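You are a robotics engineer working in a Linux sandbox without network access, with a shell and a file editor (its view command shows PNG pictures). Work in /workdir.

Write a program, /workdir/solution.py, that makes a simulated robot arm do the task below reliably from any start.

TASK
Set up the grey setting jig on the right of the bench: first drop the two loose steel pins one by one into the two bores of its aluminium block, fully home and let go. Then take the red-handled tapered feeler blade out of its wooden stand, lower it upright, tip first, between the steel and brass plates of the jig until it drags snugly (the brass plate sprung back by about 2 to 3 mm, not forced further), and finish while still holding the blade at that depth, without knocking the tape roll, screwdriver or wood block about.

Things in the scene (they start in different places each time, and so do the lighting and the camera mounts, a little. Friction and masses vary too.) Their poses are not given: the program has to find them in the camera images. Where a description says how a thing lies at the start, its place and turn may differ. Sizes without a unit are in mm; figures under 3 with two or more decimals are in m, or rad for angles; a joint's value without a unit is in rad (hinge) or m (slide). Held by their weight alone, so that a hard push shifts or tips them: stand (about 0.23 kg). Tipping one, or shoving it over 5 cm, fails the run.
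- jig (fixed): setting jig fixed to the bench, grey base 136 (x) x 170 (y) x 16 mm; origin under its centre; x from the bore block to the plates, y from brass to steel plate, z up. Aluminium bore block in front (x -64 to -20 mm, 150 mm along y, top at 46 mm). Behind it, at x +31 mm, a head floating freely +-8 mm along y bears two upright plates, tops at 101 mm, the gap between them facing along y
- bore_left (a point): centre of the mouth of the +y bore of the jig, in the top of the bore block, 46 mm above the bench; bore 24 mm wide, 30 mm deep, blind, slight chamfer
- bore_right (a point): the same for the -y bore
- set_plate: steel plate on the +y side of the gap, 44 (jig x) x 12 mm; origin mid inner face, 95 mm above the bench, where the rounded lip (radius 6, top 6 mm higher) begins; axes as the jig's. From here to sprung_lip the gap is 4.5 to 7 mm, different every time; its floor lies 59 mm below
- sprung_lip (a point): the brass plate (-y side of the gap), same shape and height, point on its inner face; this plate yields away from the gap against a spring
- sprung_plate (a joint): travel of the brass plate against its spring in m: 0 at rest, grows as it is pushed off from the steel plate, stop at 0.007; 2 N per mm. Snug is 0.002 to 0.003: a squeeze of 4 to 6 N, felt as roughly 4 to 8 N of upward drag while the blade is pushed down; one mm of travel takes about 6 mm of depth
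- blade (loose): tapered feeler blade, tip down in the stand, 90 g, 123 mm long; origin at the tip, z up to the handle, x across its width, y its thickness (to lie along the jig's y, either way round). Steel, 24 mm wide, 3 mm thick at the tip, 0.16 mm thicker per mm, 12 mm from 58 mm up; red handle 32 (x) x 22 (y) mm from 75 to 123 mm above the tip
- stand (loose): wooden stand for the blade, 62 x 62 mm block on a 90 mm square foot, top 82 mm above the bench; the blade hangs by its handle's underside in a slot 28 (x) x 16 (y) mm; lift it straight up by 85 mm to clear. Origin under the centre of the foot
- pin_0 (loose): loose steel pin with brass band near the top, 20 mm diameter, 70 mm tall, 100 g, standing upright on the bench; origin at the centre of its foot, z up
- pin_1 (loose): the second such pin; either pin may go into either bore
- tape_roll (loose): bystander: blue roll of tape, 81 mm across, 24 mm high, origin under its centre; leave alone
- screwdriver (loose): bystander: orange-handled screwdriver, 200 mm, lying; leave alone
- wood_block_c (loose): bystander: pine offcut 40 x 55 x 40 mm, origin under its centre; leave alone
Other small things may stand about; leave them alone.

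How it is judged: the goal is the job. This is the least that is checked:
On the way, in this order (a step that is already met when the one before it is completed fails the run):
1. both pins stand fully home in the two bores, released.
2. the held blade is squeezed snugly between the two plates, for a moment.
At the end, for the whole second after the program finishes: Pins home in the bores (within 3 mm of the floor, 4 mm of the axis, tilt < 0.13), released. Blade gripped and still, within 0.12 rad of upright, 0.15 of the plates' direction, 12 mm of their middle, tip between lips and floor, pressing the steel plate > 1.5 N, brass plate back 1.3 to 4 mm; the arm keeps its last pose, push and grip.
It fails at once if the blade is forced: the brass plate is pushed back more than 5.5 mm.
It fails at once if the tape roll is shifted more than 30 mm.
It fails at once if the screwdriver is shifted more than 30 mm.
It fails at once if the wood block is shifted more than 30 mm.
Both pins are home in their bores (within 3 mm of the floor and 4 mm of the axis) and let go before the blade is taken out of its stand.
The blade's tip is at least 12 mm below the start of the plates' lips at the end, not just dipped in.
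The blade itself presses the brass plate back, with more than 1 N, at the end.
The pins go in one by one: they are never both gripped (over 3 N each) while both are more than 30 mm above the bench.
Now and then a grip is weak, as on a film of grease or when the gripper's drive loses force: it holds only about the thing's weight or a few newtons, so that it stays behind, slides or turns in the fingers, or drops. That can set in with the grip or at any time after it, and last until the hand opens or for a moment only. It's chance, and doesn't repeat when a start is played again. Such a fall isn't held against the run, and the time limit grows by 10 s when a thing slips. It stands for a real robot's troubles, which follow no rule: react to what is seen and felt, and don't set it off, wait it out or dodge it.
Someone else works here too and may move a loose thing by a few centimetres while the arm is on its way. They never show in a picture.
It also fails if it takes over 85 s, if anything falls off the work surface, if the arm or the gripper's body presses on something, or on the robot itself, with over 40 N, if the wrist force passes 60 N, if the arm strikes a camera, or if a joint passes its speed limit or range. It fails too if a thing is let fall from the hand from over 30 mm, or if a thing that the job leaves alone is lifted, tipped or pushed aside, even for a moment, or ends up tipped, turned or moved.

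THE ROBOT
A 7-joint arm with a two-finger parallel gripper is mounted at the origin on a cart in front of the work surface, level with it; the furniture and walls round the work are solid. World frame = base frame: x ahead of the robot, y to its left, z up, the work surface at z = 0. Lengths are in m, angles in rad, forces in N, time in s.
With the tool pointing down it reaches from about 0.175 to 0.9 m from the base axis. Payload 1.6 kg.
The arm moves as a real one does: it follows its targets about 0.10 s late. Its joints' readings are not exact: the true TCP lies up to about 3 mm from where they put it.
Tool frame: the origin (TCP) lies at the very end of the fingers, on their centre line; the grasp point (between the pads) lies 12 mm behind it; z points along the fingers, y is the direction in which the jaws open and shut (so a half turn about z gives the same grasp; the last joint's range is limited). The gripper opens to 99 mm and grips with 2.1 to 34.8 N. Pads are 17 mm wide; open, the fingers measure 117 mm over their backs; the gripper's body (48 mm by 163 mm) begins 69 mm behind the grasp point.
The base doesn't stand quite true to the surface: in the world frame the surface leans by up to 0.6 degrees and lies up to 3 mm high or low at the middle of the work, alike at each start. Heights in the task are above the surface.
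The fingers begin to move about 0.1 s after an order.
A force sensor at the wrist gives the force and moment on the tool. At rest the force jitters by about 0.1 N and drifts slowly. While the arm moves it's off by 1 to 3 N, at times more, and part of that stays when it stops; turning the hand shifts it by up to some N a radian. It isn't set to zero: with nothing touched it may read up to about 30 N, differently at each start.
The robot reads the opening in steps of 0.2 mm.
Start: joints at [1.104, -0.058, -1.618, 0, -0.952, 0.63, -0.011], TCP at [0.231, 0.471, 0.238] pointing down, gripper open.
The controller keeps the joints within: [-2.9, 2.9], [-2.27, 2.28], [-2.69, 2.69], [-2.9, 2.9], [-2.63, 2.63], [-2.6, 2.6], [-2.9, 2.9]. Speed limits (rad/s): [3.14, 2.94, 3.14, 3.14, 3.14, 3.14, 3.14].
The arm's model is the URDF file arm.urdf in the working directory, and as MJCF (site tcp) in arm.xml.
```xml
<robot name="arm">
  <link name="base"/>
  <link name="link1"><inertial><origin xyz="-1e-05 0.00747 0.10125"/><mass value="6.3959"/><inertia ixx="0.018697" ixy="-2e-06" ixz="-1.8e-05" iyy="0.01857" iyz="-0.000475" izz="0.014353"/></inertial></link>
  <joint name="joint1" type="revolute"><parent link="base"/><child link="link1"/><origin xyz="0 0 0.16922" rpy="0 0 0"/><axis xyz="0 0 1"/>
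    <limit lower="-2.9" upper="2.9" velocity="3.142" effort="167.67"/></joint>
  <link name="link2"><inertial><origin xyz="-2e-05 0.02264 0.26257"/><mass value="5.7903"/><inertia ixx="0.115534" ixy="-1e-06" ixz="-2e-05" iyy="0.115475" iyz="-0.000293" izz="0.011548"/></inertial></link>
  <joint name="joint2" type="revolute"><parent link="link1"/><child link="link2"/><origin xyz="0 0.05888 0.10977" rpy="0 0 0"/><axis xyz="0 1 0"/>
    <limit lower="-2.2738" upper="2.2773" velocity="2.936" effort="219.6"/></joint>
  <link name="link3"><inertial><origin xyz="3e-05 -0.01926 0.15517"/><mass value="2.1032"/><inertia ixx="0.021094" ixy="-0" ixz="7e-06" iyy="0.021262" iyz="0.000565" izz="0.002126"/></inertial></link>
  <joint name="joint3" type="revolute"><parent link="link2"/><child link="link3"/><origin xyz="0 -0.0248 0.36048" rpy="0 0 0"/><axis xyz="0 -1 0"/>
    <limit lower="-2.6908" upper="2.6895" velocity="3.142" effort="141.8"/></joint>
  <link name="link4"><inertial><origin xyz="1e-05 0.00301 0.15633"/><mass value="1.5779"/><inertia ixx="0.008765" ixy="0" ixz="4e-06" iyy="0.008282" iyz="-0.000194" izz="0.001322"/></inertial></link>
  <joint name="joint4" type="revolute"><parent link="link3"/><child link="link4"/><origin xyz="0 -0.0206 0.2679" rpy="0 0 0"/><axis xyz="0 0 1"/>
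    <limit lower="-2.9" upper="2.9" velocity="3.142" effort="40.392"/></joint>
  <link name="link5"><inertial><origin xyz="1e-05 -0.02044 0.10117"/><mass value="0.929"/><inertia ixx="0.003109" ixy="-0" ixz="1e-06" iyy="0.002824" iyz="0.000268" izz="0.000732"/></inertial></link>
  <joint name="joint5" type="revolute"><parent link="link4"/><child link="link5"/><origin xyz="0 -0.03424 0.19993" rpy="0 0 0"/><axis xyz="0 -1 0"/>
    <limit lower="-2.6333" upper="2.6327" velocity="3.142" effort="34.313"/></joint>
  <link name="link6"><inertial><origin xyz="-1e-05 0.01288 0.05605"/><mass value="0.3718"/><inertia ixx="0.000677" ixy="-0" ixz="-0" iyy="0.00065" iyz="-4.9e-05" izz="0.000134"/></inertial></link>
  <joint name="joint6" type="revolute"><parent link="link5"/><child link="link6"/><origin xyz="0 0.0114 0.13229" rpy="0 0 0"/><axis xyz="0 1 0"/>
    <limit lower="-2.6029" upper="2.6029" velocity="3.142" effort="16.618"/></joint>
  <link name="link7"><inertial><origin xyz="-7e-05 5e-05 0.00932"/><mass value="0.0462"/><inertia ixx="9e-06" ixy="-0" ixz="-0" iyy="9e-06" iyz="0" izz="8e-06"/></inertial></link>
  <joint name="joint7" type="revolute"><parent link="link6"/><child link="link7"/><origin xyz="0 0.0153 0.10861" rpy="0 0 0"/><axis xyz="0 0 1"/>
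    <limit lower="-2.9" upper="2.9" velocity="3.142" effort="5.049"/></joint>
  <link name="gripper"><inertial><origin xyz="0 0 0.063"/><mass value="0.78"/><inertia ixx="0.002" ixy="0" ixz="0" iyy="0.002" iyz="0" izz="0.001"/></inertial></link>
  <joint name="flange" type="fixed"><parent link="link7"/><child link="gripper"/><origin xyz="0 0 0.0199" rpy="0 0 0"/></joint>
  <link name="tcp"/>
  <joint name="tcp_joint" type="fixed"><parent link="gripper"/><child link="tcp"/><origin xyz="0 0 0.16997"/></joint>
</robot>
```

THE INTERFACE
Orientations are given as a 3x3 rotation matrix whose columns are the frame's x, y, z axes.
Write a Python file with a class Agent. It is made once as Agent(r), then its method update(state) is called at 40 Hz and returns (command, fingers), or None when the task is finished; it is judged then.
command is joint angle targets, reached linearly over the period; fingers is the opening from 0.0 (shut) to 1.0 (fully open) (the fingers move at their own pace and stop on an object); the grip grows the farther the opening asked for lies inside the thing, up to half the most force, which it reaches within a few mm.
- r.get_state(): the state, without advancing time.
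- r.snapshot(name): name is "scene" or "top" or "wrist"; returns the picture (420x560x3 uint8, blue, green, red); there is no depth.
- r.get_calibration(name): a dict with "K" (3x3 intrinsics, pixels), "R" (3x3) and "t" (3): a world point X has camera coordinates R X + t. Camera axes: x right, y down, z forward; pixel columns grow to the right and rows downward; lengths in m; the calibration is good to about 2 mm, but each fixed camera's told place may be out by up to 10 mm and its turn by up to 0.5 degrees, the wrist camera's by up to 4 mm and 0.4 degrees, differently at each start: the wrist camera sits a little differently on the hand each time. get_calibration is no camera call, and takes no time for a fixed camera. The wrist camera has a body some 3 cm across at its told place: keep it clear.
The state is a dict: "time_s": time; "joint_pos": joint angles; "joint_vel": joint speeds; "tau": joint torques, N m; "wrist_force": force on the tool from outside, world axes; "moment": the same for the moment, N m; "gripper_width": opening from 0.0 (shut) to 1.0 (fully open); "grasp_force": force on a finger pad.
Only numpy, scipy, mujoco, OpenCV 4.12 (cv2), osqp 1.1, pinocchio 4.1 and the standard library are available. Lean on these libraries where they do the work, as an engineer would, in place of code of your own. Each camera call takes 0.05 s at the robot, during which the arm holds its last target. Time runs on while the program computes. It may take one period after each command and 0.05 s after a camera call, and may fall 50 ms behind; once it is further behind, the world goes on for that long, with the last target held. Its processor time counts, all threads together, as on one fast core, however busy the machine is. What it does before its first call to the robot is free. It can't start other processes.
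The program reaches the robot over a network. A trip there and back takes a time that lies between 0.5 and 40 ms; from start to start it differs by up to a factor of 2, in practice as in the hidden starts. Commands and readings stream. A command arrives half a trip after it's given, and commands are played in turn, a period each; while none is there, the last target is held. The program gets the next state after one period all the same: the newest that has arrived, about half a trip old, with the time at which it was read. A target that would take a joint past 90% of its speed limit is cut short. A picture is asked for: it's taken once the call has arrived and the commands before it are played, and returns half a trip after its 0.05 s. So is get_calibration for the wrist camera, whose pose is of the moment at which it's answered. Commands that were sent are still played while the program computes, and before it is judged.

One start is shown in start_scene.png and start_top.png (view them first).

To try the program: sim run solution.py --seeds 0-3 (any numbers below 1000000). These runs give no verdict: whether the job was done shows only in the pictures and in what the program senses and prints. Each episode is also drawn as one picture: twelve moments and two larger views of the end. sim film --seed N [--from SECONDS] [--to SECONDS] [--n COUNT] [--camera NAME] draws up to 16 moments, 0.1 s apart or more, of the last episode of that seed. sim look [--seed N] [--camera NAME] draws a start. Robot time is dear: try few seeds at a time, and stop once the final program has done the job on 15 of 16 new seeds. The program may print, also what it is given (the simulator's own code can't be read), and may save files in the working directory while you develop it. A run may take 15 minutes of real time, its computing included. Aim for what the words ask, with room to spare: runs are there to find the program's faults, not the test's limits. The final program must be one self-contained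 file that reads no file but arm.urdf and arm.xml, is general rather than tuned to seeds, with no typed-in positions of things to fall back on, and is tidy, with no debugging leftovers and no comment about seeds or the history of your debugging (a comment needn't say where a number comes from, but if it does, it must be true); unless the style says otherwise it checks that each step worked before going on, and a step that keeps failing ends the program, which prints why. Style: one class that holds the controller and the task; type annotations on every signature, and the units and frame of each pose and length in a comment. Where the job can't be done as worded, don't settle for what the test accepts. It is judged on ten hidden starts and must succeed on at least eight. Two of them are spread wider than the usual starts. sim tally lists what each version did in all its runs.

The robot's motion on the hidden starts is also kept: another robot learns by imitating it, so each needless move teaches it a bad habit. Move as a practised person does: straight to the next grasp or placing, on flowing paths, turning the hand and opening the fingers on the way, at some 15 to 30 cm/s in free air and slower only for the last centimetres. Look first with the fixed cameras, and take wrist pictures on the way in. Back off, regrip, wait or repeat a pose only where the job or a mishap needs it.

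View /workdir/start_scene.png

View /workdir/start_top.png

```bash
cd /workdir; ls -la; cat arm.xml; sim --help; sim run --help; sim look --help; sim film --help; nproc; python3 -V
```

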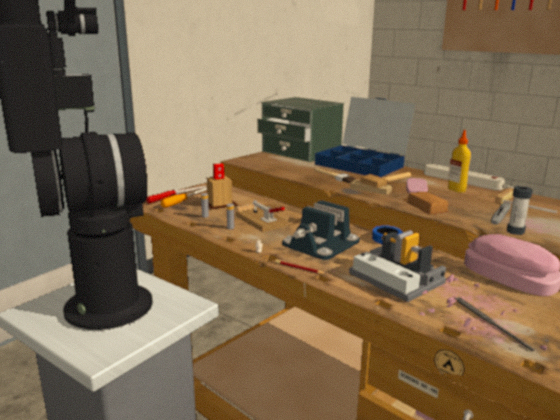

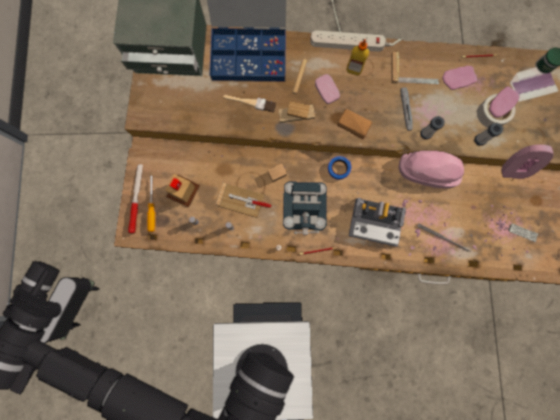

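```text
total 720
drwxr-xr-x  3 agent agent   4096 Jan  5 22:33 .
drwxr-xr-x 23 root  root    4096 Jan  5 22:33 ..
-rw-r--r--  1 agent agent   3472 Jan  1  1970 arm.urdf
-rw-r--r--  1 agent agent   2408 Jan  1  1970 arm.xml
drwxr-xr-x  2 agent agent   4096 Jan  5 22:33 pics
-rw-r--r--  1 agent agent 404116 Jan  1  1970 start_scene.png
-rw-r--r--  1 agent agent 308236 Jan  1  1970 start_top.png
<mujoco model="arm">
  <compiler angle="radian" eulerseq="XYZ"/>
  <worldbody>
    <body name="link1" pos="0 0 0.16922" euler="0 0 0">
      <joint name="joint1" axis="0 0 1" range="-2.9 2.9" armature="4.28"/>
      <inertial pos="-1e-05 0.00747 0.10125" mass="6.3959" fullinertia="0.018697 0.01857 0.014353 -2e-06 -1.8e-05 -0.000475"/>
      <body name="link2" pos="0 0.05888 0.10977" euler="0 0 0">
        <joint name="joint2" axis="0 1 0" range="-2.2738 2.2773" armature="11"/>
        <inertial pos="-2e-05 0.02264 0.26257" mass="5.7903" fullinertia="0.115534 0.115475 0.011548 -1e-06 -2e-05 -0.000293"/>
        <body name="link3" pos="0 -0.0248 0.36048" euler="0 0 0">
          <joint name="joint3" axis="0 -1 0" range="-2.6908 2.6895" armature="3.93"/>
          <inertial pos="3e-05 -0.01926 0.15517" mass="2.1032" fullinertia="0.021094 0.021262 0.002126 -0 7e-06 0.000565"/>
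          <body name="link4" pos="0 -0.0206 0.2679" euler="0 0 0">
            <joint name="joint4" axis="0 0 1" range="-2.9 2.9" armature="0.351"/>
            <inertial pos="1e-05 0.00301 0.15633" mass="1.5779" fullinertia="0.008765 0.008282 0.001322 0 4e-06 -0.000194"/>
            <body name="link5" pos="0 -0.03424 0.19993" euler="0 0 0">
              <joint name="joint5" axis="0 -1 0" range="-2.6333 2.6327" armature="0.252"/>
              <inertial pos="1e-05 -0.02044 0.10117" mass="0.929" fullinertia="0.003109 0.002824 0.000732 -0 1e-06 0.000268"/>
              <body name="link6" pos="0 0.0114 0.13229" euler="0 0 0">
                <joint name="joint6" axis="0 1 0" range="-2.6029 2.6029" armature="0.119"/>
                <inertial pos="-1e-05 0.01288 0.05605" mass="0.3718" fullinertia="0.000677 0.00065 0.000134 -0 -0 -4.9e-05"/>
                <body name="link7" pos="0 0.0153 0.10861" euler="0 0 0">
                  <joint name="joint7" axis="0 0 1" range="-2.9 2.9" armature="0.00923"/>
                  <inertial pos="-7e-05 5e-05 0.00932" mass="0.0462" fullinertia="9e-06 9e-06 8e-06 -0 -0 0"/>
                  <body name="gripper" pos="0 0 0.0199" euler="0 0 0">
                    <inertial pos="0 0 0.063" mass="0.78" diaginertia="0.002 0.002 0.001"/>
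                    <site name="tcp" pos="0 0 0.16997"/>
                  </body>
                </body>
              </body>
            </body>
          </body>
        </body>
      </body>
    </body>
  </worldbody>
</mujoco>usage: sim [-h] {run,look,film,tally} ...

positional arguments:
  {run,look,film,tally}

options:
  -h, --help            show this help message and exit
usage: sim run [-h] [--seeds SEEDS] [--film] program

positional arguments:
  program

options:
  -h, --help     show this help message and exit
  --seeds SEEDS
  --film
usage: sim look [-h] [--seed SEED] [--camera CAMERA]

options:
  -h, --help       show this help message and exit
  --seed SEED
  --camera CAMERA
usage: sim film [-h] [--seed SEED] [--from START] [--to STOP] [--n N]
                [--camera CAMERA]

options:
  -h, --help       show this help message and exit
  --seed SEED
  --from START
  --to STOP
  --n N
  --camera CAMERA
4
Python 3.13.15
```

```bash
cd /workdir; for s in 0 1 2; do for c in top scene wrist; do sim look --seed $s --camera $c; done; done; ls -la pics; sim tally; python3 -c "import mujoco,cv2,scipy,numpy;print(mujoco.__version__,scipy.__version__,numpy.__version__)"; python3 -c "import matplotlib"
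```

```text
picture: /workdir/pics/look_1.png
picture: /workdir/pics/look_2.png
picture: /workdir/pics/look_3.png
picture: /workdir/pics/look_4.png
picture: /workdir/pics/look_5.png
picture: /workdir/pics/look_6.png
picture: /workdir/pics/look_7.png
picture: /workdir/pics/look_8.png
picture: /workdir/pics/look_9.png
total 2804
drwxr-xr-x 2 agent agent   4096 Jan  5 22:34 .
drwxr-xr-x 3 agent agent   4096 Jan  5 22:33 ..
-rw-r--r-- 1 agent agent 308665 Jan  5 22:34 look_1.png
-rw-r--r-- 1 agent agent 405332 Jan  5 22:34 look_2.png
-rw-r--r-- 1 agent agent 228697 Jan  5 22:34 look_3.png
-rw-r--r-- 1 agent agent 308179 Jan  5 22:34 look_4.png
-rw-r--r-- 1 agent agent 406749 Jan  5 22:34 look_5.png
-rw-r--r-- 1 agent agent 227809 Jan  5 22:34 look_6.png
-rw-r--r-- 1 agent agent 312867 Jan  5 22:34 look_7.png
-rw-r--r-- 1 agent agent 409800 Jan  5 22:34 look_8.png
-rw-r--r-- 1 agent agent 234709 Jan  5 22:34 look_9.png
no runs yet
3.10.0 1.16.1 2.3.5
Traceback (most recent call last):
  File "<string>", line 1, in <module>
    import matplotlib
ModuleNotFoundError: No module named 'matplotlib'
```

```bash
cd /workdir; mkdir -p dev; python3 -c "
import cv2,numpy as np
im=[cv2.imread(f'pics/look_{i}.png') for i in range(1,10)]
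print(im[0].shape)
cv2.imwrite('dev/m.png',np.vstack([np.hstack(im[i:i+3]) for i in (0,3,6)]))"
```

View /workdir/dev/m.png

```text
(420, 560, 3)
```

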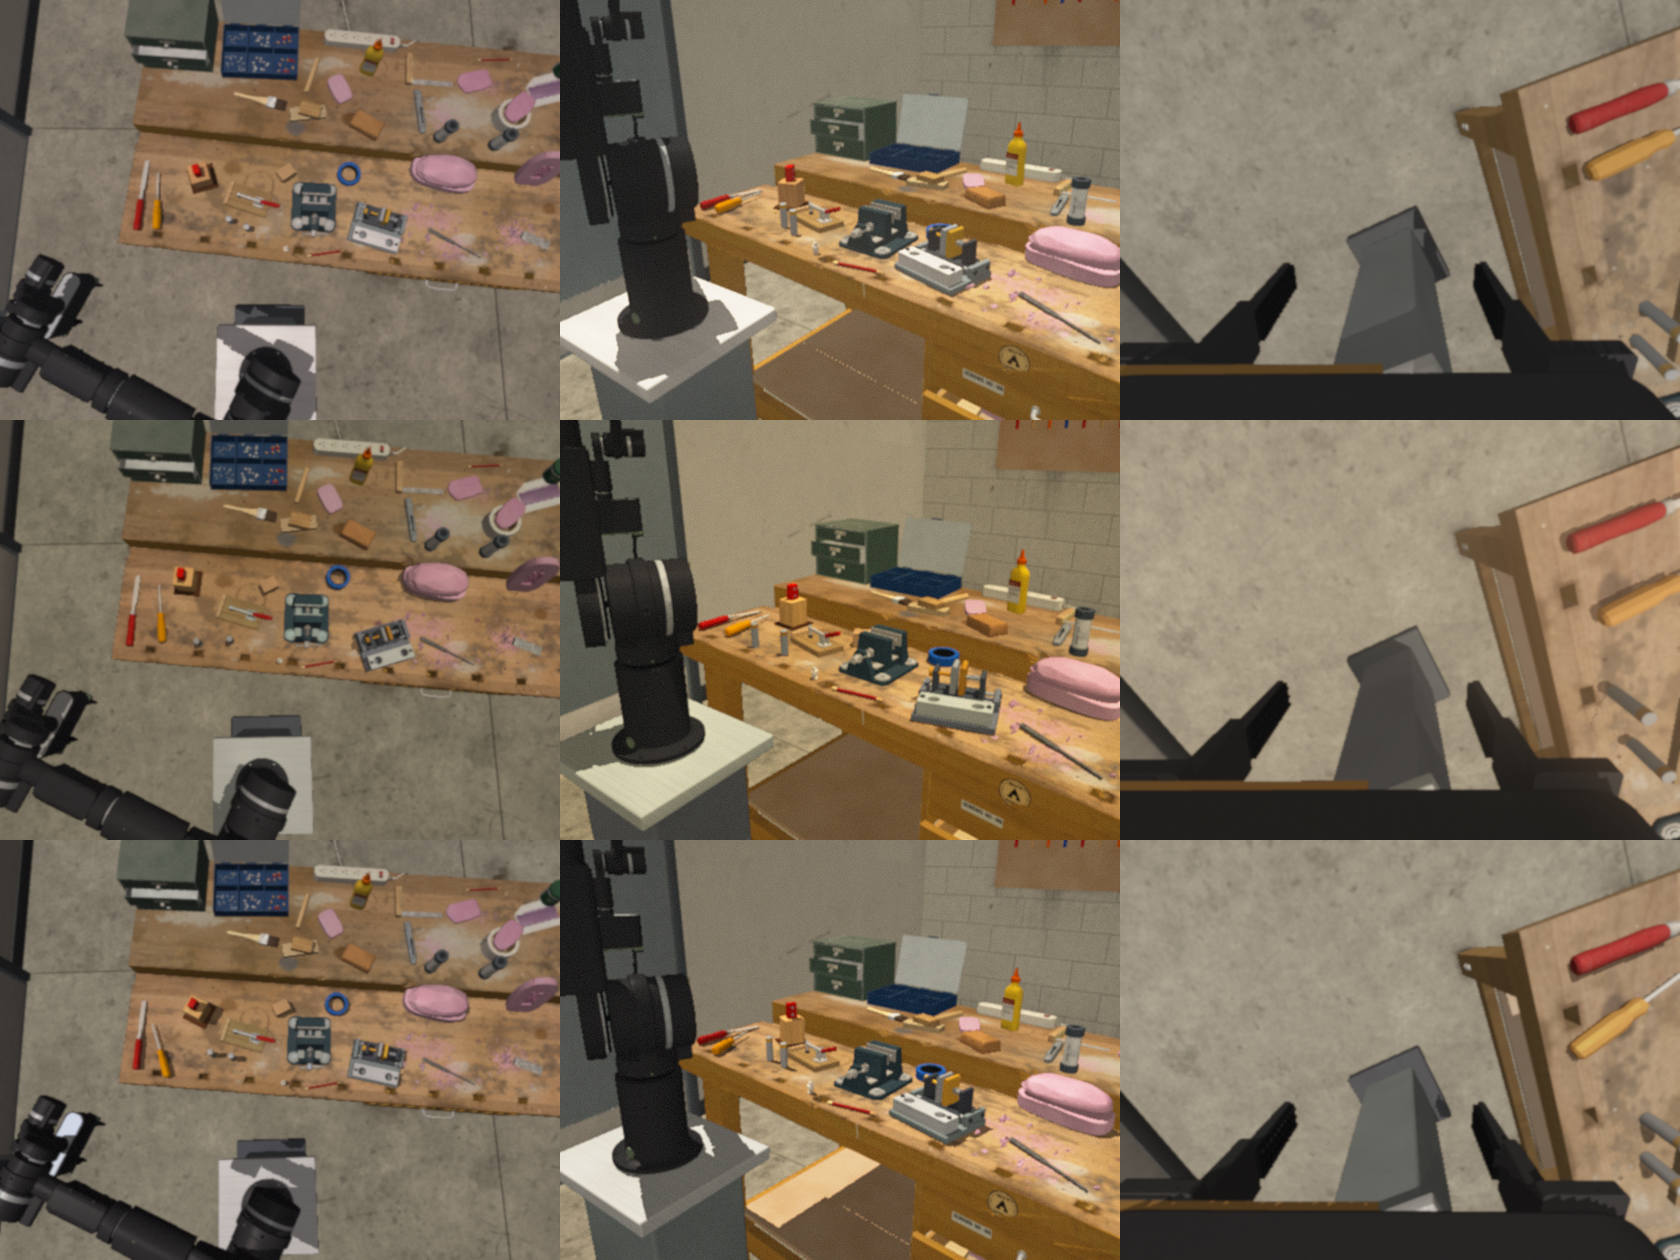

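```bash
cd /workdir; mkdir -p dev/data; cat > dev/grab.py <<'E'
import numpy as np, pickle, time, os
class Agent:
    def __init__(s,r):
        s.r=r
    def update(s,st):
        d={'state':st}
        for c in ('top','scene','wrist'):
            d[c]=(s.r.snapshot(c),s.r.get_calibration(c))
        np.set_printoptions(precision=4,suppress=True)
        tag='%08x'%(hash(tuple(np.ravel(d['top'][1]['t'])))&0xffffffff)
        print(tag, st, s.r.get_state()['time_s'])
        for c in ('top','scene','wrist'):
            k=d[c][1]; print(c,k, -np.array(k['R']).T@k['t'])
        pickle.dump(d,open(f'/workdir/dev/data/start_{tag}.pkl','wb'))
        return None
E
sim run dev/grab.py --seeds 0-1; ls dev/data pics
```

```text
seed 0: ran (1.52 s)
  peaks (forces smoothed over 0.04 s; joint_speed as a share of its limit): {'wrist_N': 0.02, 'joint_speed': 0.0}
  printed:
    159c47f5 {'time_s': 0.0, 'joint_pos': array([ 1.1037, -0.0576, -1.6185,  0.0001, -0.9519,  0.6298, -0.0113]), 'joint_vel': array([-0.0006, -0.0003, -0.0003, -0.0001,  0.    ,  0.0011, -0.0001]), 'tau': array([  0.119 , -20.7746,  21.0567,  -0.5423,   1.4488,   0.0267,
             0.0125]), 'wrist_force': array([  3.5952,   6.9924, -11.7174]), 'moment': array([ 0.3154, -0.0404,  0.0713]), 'grasp_force': 0.0, 'gripper_width': 0.9992433414043583} 0.2083
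    top {'K': array([[407.8604,   0.    , 276.4001],
           [  0.    , 407.8604, 203.5241],
           [  0.    ,   0.    ,   1.    ]]), 'R': array([[-0.0002, -1.    , -0.0036],
           [-0.982 ,  0.0009, -0.1887],
           [ 0.1887,  0.0035, -0.982 ]]), 't': array([-0.0314,  0.5471,  1.2952])} [ 0.2928 -0.0363  1.3751]
    scene {'K': array([[519.0199,   0.    , 281.2084],
           [  0.    , 519.0199, 208.952 ],
           [  0.    ,   0.    ,   1.    ]]), 'R': array([[ 0.5841, -0.811 , -0.0337],
           [-0.2853, -0.1663, -0.9439],
           [ 0.7599,  0.561 , -0.3285]]), 't': array([-0.3517,  0.2147,  1.0262])} [-0.5131 -0.8252  0.5279]
    wrist {'K': array([[296.982 ,   0.    , 282.02  ],
           [  0.    , 296.982 , 210.7338],
           [  0.    ,   0.    ,   1.    ]]), 'R': array([[ 0.8979, -0.4403, -0.0007],
           [-0.4187, -0.8544,  0.3078],
           [-0.1361, -0.2761, -0.9514]]), 't': array([-0.0089,  0.4584,  0.5564])} [0.2757 0.5414 0.3883]
seed 1: ran (1.5 s)
  peaks (forces smoothed over 0.04 s; joint_speed as a share of its limit): {'wrist_N': 0.02, 'joint_speed': 0.0}
  printed:
    91e95416 {'time_s': 0.0, 'joint_pos': array([ 1.1037, -0.0576, -1.6185,  0.0001, -0.9519,  0.6298, -0.0113]), 'joint_vel': array([-0.0006, -0.0001,  0.0008,  0.0005,  0.0001,  0.0006,  0.0001]), 'tau': array([  0.1208, -20.761 ,  21.0632,  -0.5261,   1.4609,   0.0319,
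             0.0123]), 'wrist_force': array([ 1.064 , -6.6073, -3.0199]), 'moment': array([ 0.0067, -0.0452,  0.0895]), 'grasp_force': 0.0, 'gripper_width': 0.9992433414043583} 0.1917
    top {'K': array([[407.8604,   0.    , 276.4001],
           [  0.    , 407.8604, 203.5241],
           [  0.    ,   0.    ,   1.    ]]), 'R': array([[-0.0189, -0.9998, -0.0047],
           [-0.9861,  0.0194, -0.1649],
           [ 0.165 ,  0.0015, -0.9863]]), 't': array([-0.0336,  0.51  ,  1.3012])} [ 0.2877 -0.0455  1.3673]
    scene {'K': array([[519.0199,   0.    , 281.2084],
           [  0.    , 519.0199, 208.952 ],
           [  0.    ,   0.    ,   1.    ]]), 'R': array([[ 0.5921, -0.8058, -0.0047],
           [-0.2661, -0.19  , -0.945 ],
           [ 0.7606,  0.5608, -0.3269]]), 't': array([-0.3536,  0.2132,  1.0008])} [-0.4952 -0.8057  0.527 ]
    wrist {'K': array([[296.982 ,   0.    , 282.02  ],
           [  0.    , 296.982 , 210.7338],
           [  0.    ,   0.    ,   1.    ]]), 'R': array([[ 0.8979, -0.4403, -0.0007],
           [-0.4187, -0.8544,  0.3078],
           [-0.1361, -0.2761, -0.9514]]), 't': array([-0.0089,  0.4584,  0.5564])} [0.2757 0.5414 0.3883]
2 run
dev/data:
start_159c47f5.pkl
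start_91e95416.pkl

pics:
look_1.png
look_2.png
look_3.png
look_4.png
look_5.png
look_6.png
look_7.png
look_8.png
look_9.png
```

```bash
cd /workdir; cat > dev/util.py <<'E'
import numpy as np, cv2, pickle, glob, mujoco
np.set_printoptions(precision=4,suppress=True,linewidth=160)
M=mujoco.MjModel.from_xml_path('/workdir/arm.xml'); D=mujoco.MjData(M)
def fk(q):
    D.qpos[:]=q; mujoco.mj_kinematics(M,D); return D.site_xpos[0].copy(), D.site_xmat[0].reshape(3,3).copy()
def ortho(img,c,z,x0,x1,y0,y1,res):
    xs=np.arange(x1,x0,-res); ys=np.arange(y1,y0,-res)
    X,Y=np.meshgrid(xs,ys,indexing='ij')
    P=np.stack([X,Y,X*0+z],-1)@np.array(c['R']).T+c['t']; U=P@np.array(c['K']).T
    return cv2.remap(img,(U[...,0]/U[...,2]).astype('f4'),(U[...,1]/U[...,2]).astype('f4'),cv2.INTER_CUBIC)
E
python3 - <<'E'
import sys; sys.path.insert(0,'dev')
from util import *
out=[]
for f in sorted(glob.glob('dev/data/start*')):
    d=pickle.load(open(f,'rb'))
    p,R=fk(d['state']['joint_pos']); c=d['wrist'][1]
    print(p,R); print(R.T@(-c['R'].T@c['t']-p), R.T@c['R'].T)
    out.append(ortho(*d['top'],0,0.3,0.75,-0.6,0.6,0.0008))
    out.append(cv2.resize(d['scene'][0][150:310,120:495],None,fx=4,fy=4,interpolation=cv2.INTER_CUBIC))
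cv2.imwrite('dev/m.png',np.vstack(out[:2]));cv2.imwrite('dev/m2.png',np.vstack(out[2:]))
E
```

View /workdir/dev/m.png

View /workdir/dev/m2.png

```text
[0.2309 0.4711 0.238 ] [[-0.4402 -0.8979 -0.0005]
 [-0.8979  0.4402 -0.0009]
 [ 0.001   0.0001 -1.    ]]
[-0.0827 -0.0092 -0.1504] [[ 0.0001  0.9518  0.3069]
 [-1.     -0.0001  0.0006]
 [ 0.0006 -0.3069  0.9518]]
[0.2309 0.471  0.238 ] [[-0.4402 -0.8979 -0.0005]
 [-0.8979  0.4402 -0.0009]
 [ 0.001   0.0001 -1.    ]]
[-0.0827 -0.0093 -0.1504] [[ 0.0001  0.9518  0.3068]
 [-1.     -0.0001  0.0006]
 [ 0.0006 -0.3068  0.9518]]
```

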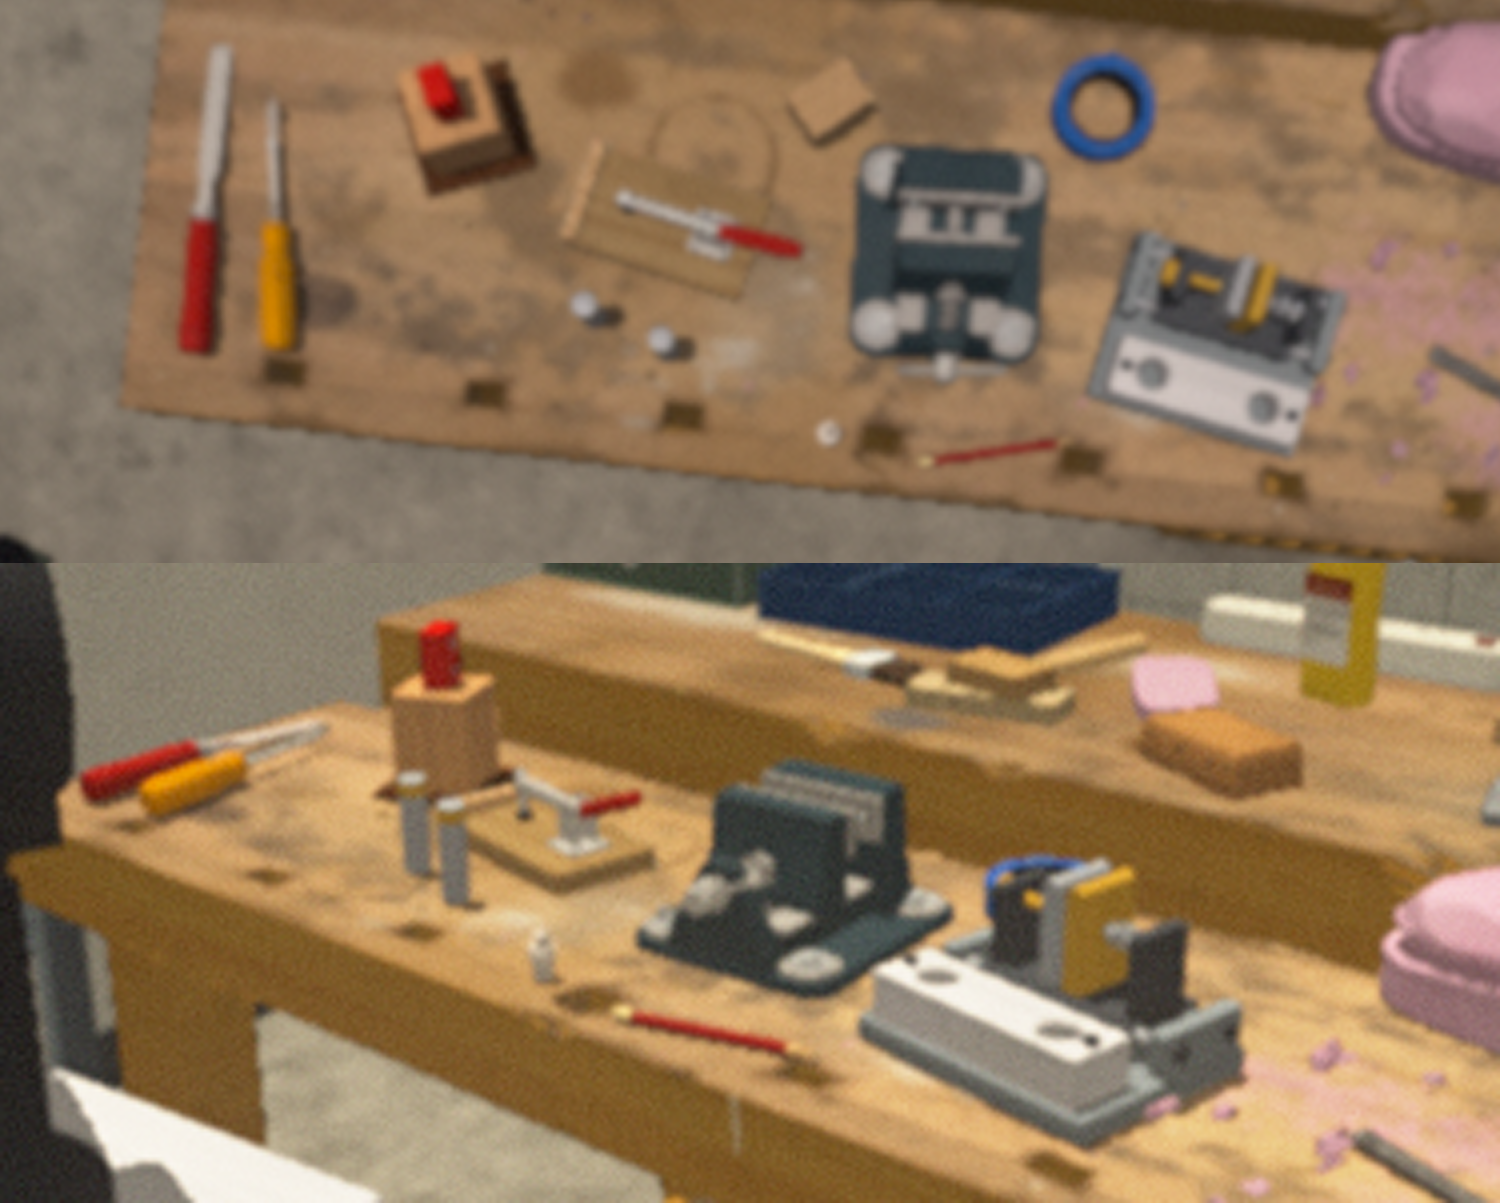

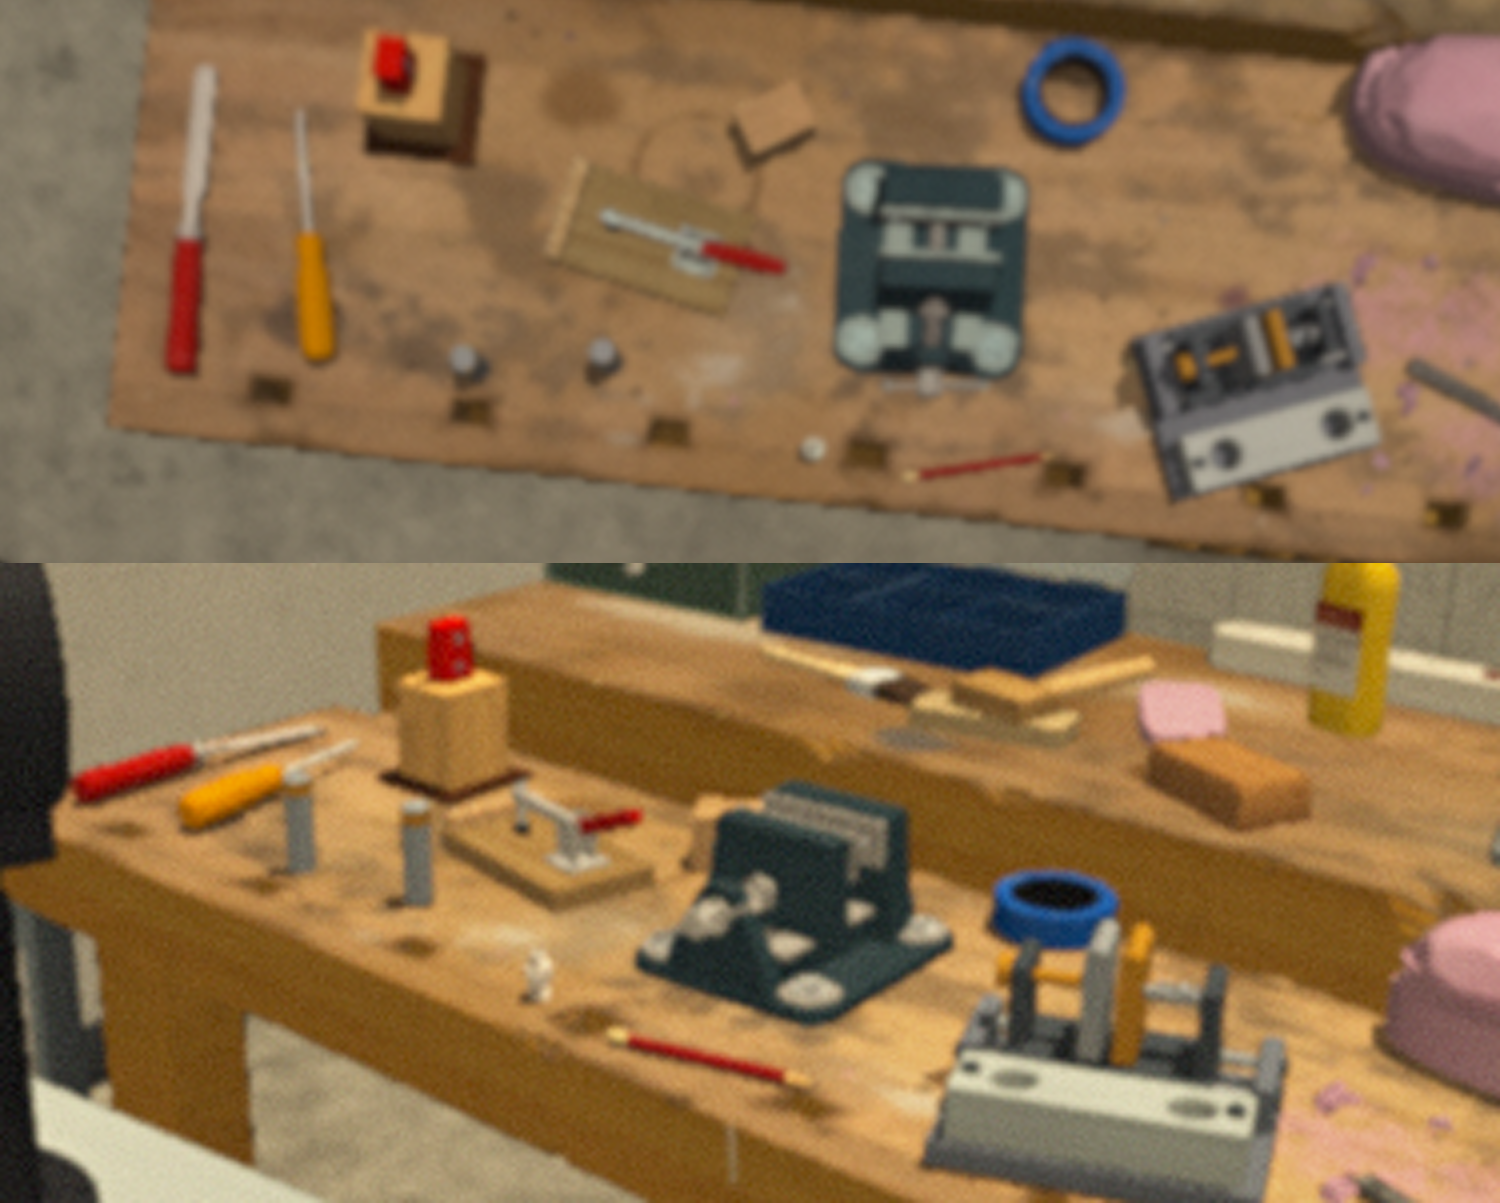

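```bash
cd /workdir; sed -i "s/print(tag, st.*/print(tag)/; /k=d\[c\]\[1\]/s/k=.*/pass/" dev/grab.py; sim run dev/grab.py --seeds 2-17 | grep -E "^seed|^    [0-9a-f]{8}" | paste - - | while read a s b c d tag; do mv dev/data/start_$tag.pkl dev/data/start_$(printf %03d ${s%:}).pkl; done; mv dev/data/start_159c47f5.pkl dev/data/start_000.pkl; mv dev/data/start_91e95416.pkl dev/data/start_001.pkl; ls dev/data
python3 - <<'E'
import sys; sys.path.insert(0,'dev')
from util import *
out=[]
for f in sorted(glob.glob('dev/data/start*')):
    d=pickle.load(open(f,'rb'))
    out.append(ortho(*d['top'],0,0.3,0.78,-0.6,0.6,0.002))
cv2.imwrite('dev/m.png',np.vstack([np.hstack(out[i:i+3]) for i in range(0,18,3)]))
E
```

View /workdir/dev/m.png

```text
start_000.pkl
start_001.pkl
start_002.pkl
start_003.pkl
start_004.pkl
start_005.pkl
start_006.pkl
start_007.pkl
start_008.pkl
start_009.pkl
start_010.pkl
start_011.pkl
start_012.pkl
start_013.pkl
start_014.pkl
start_015.pkl
start_016.pkl
start_017.pkl
```

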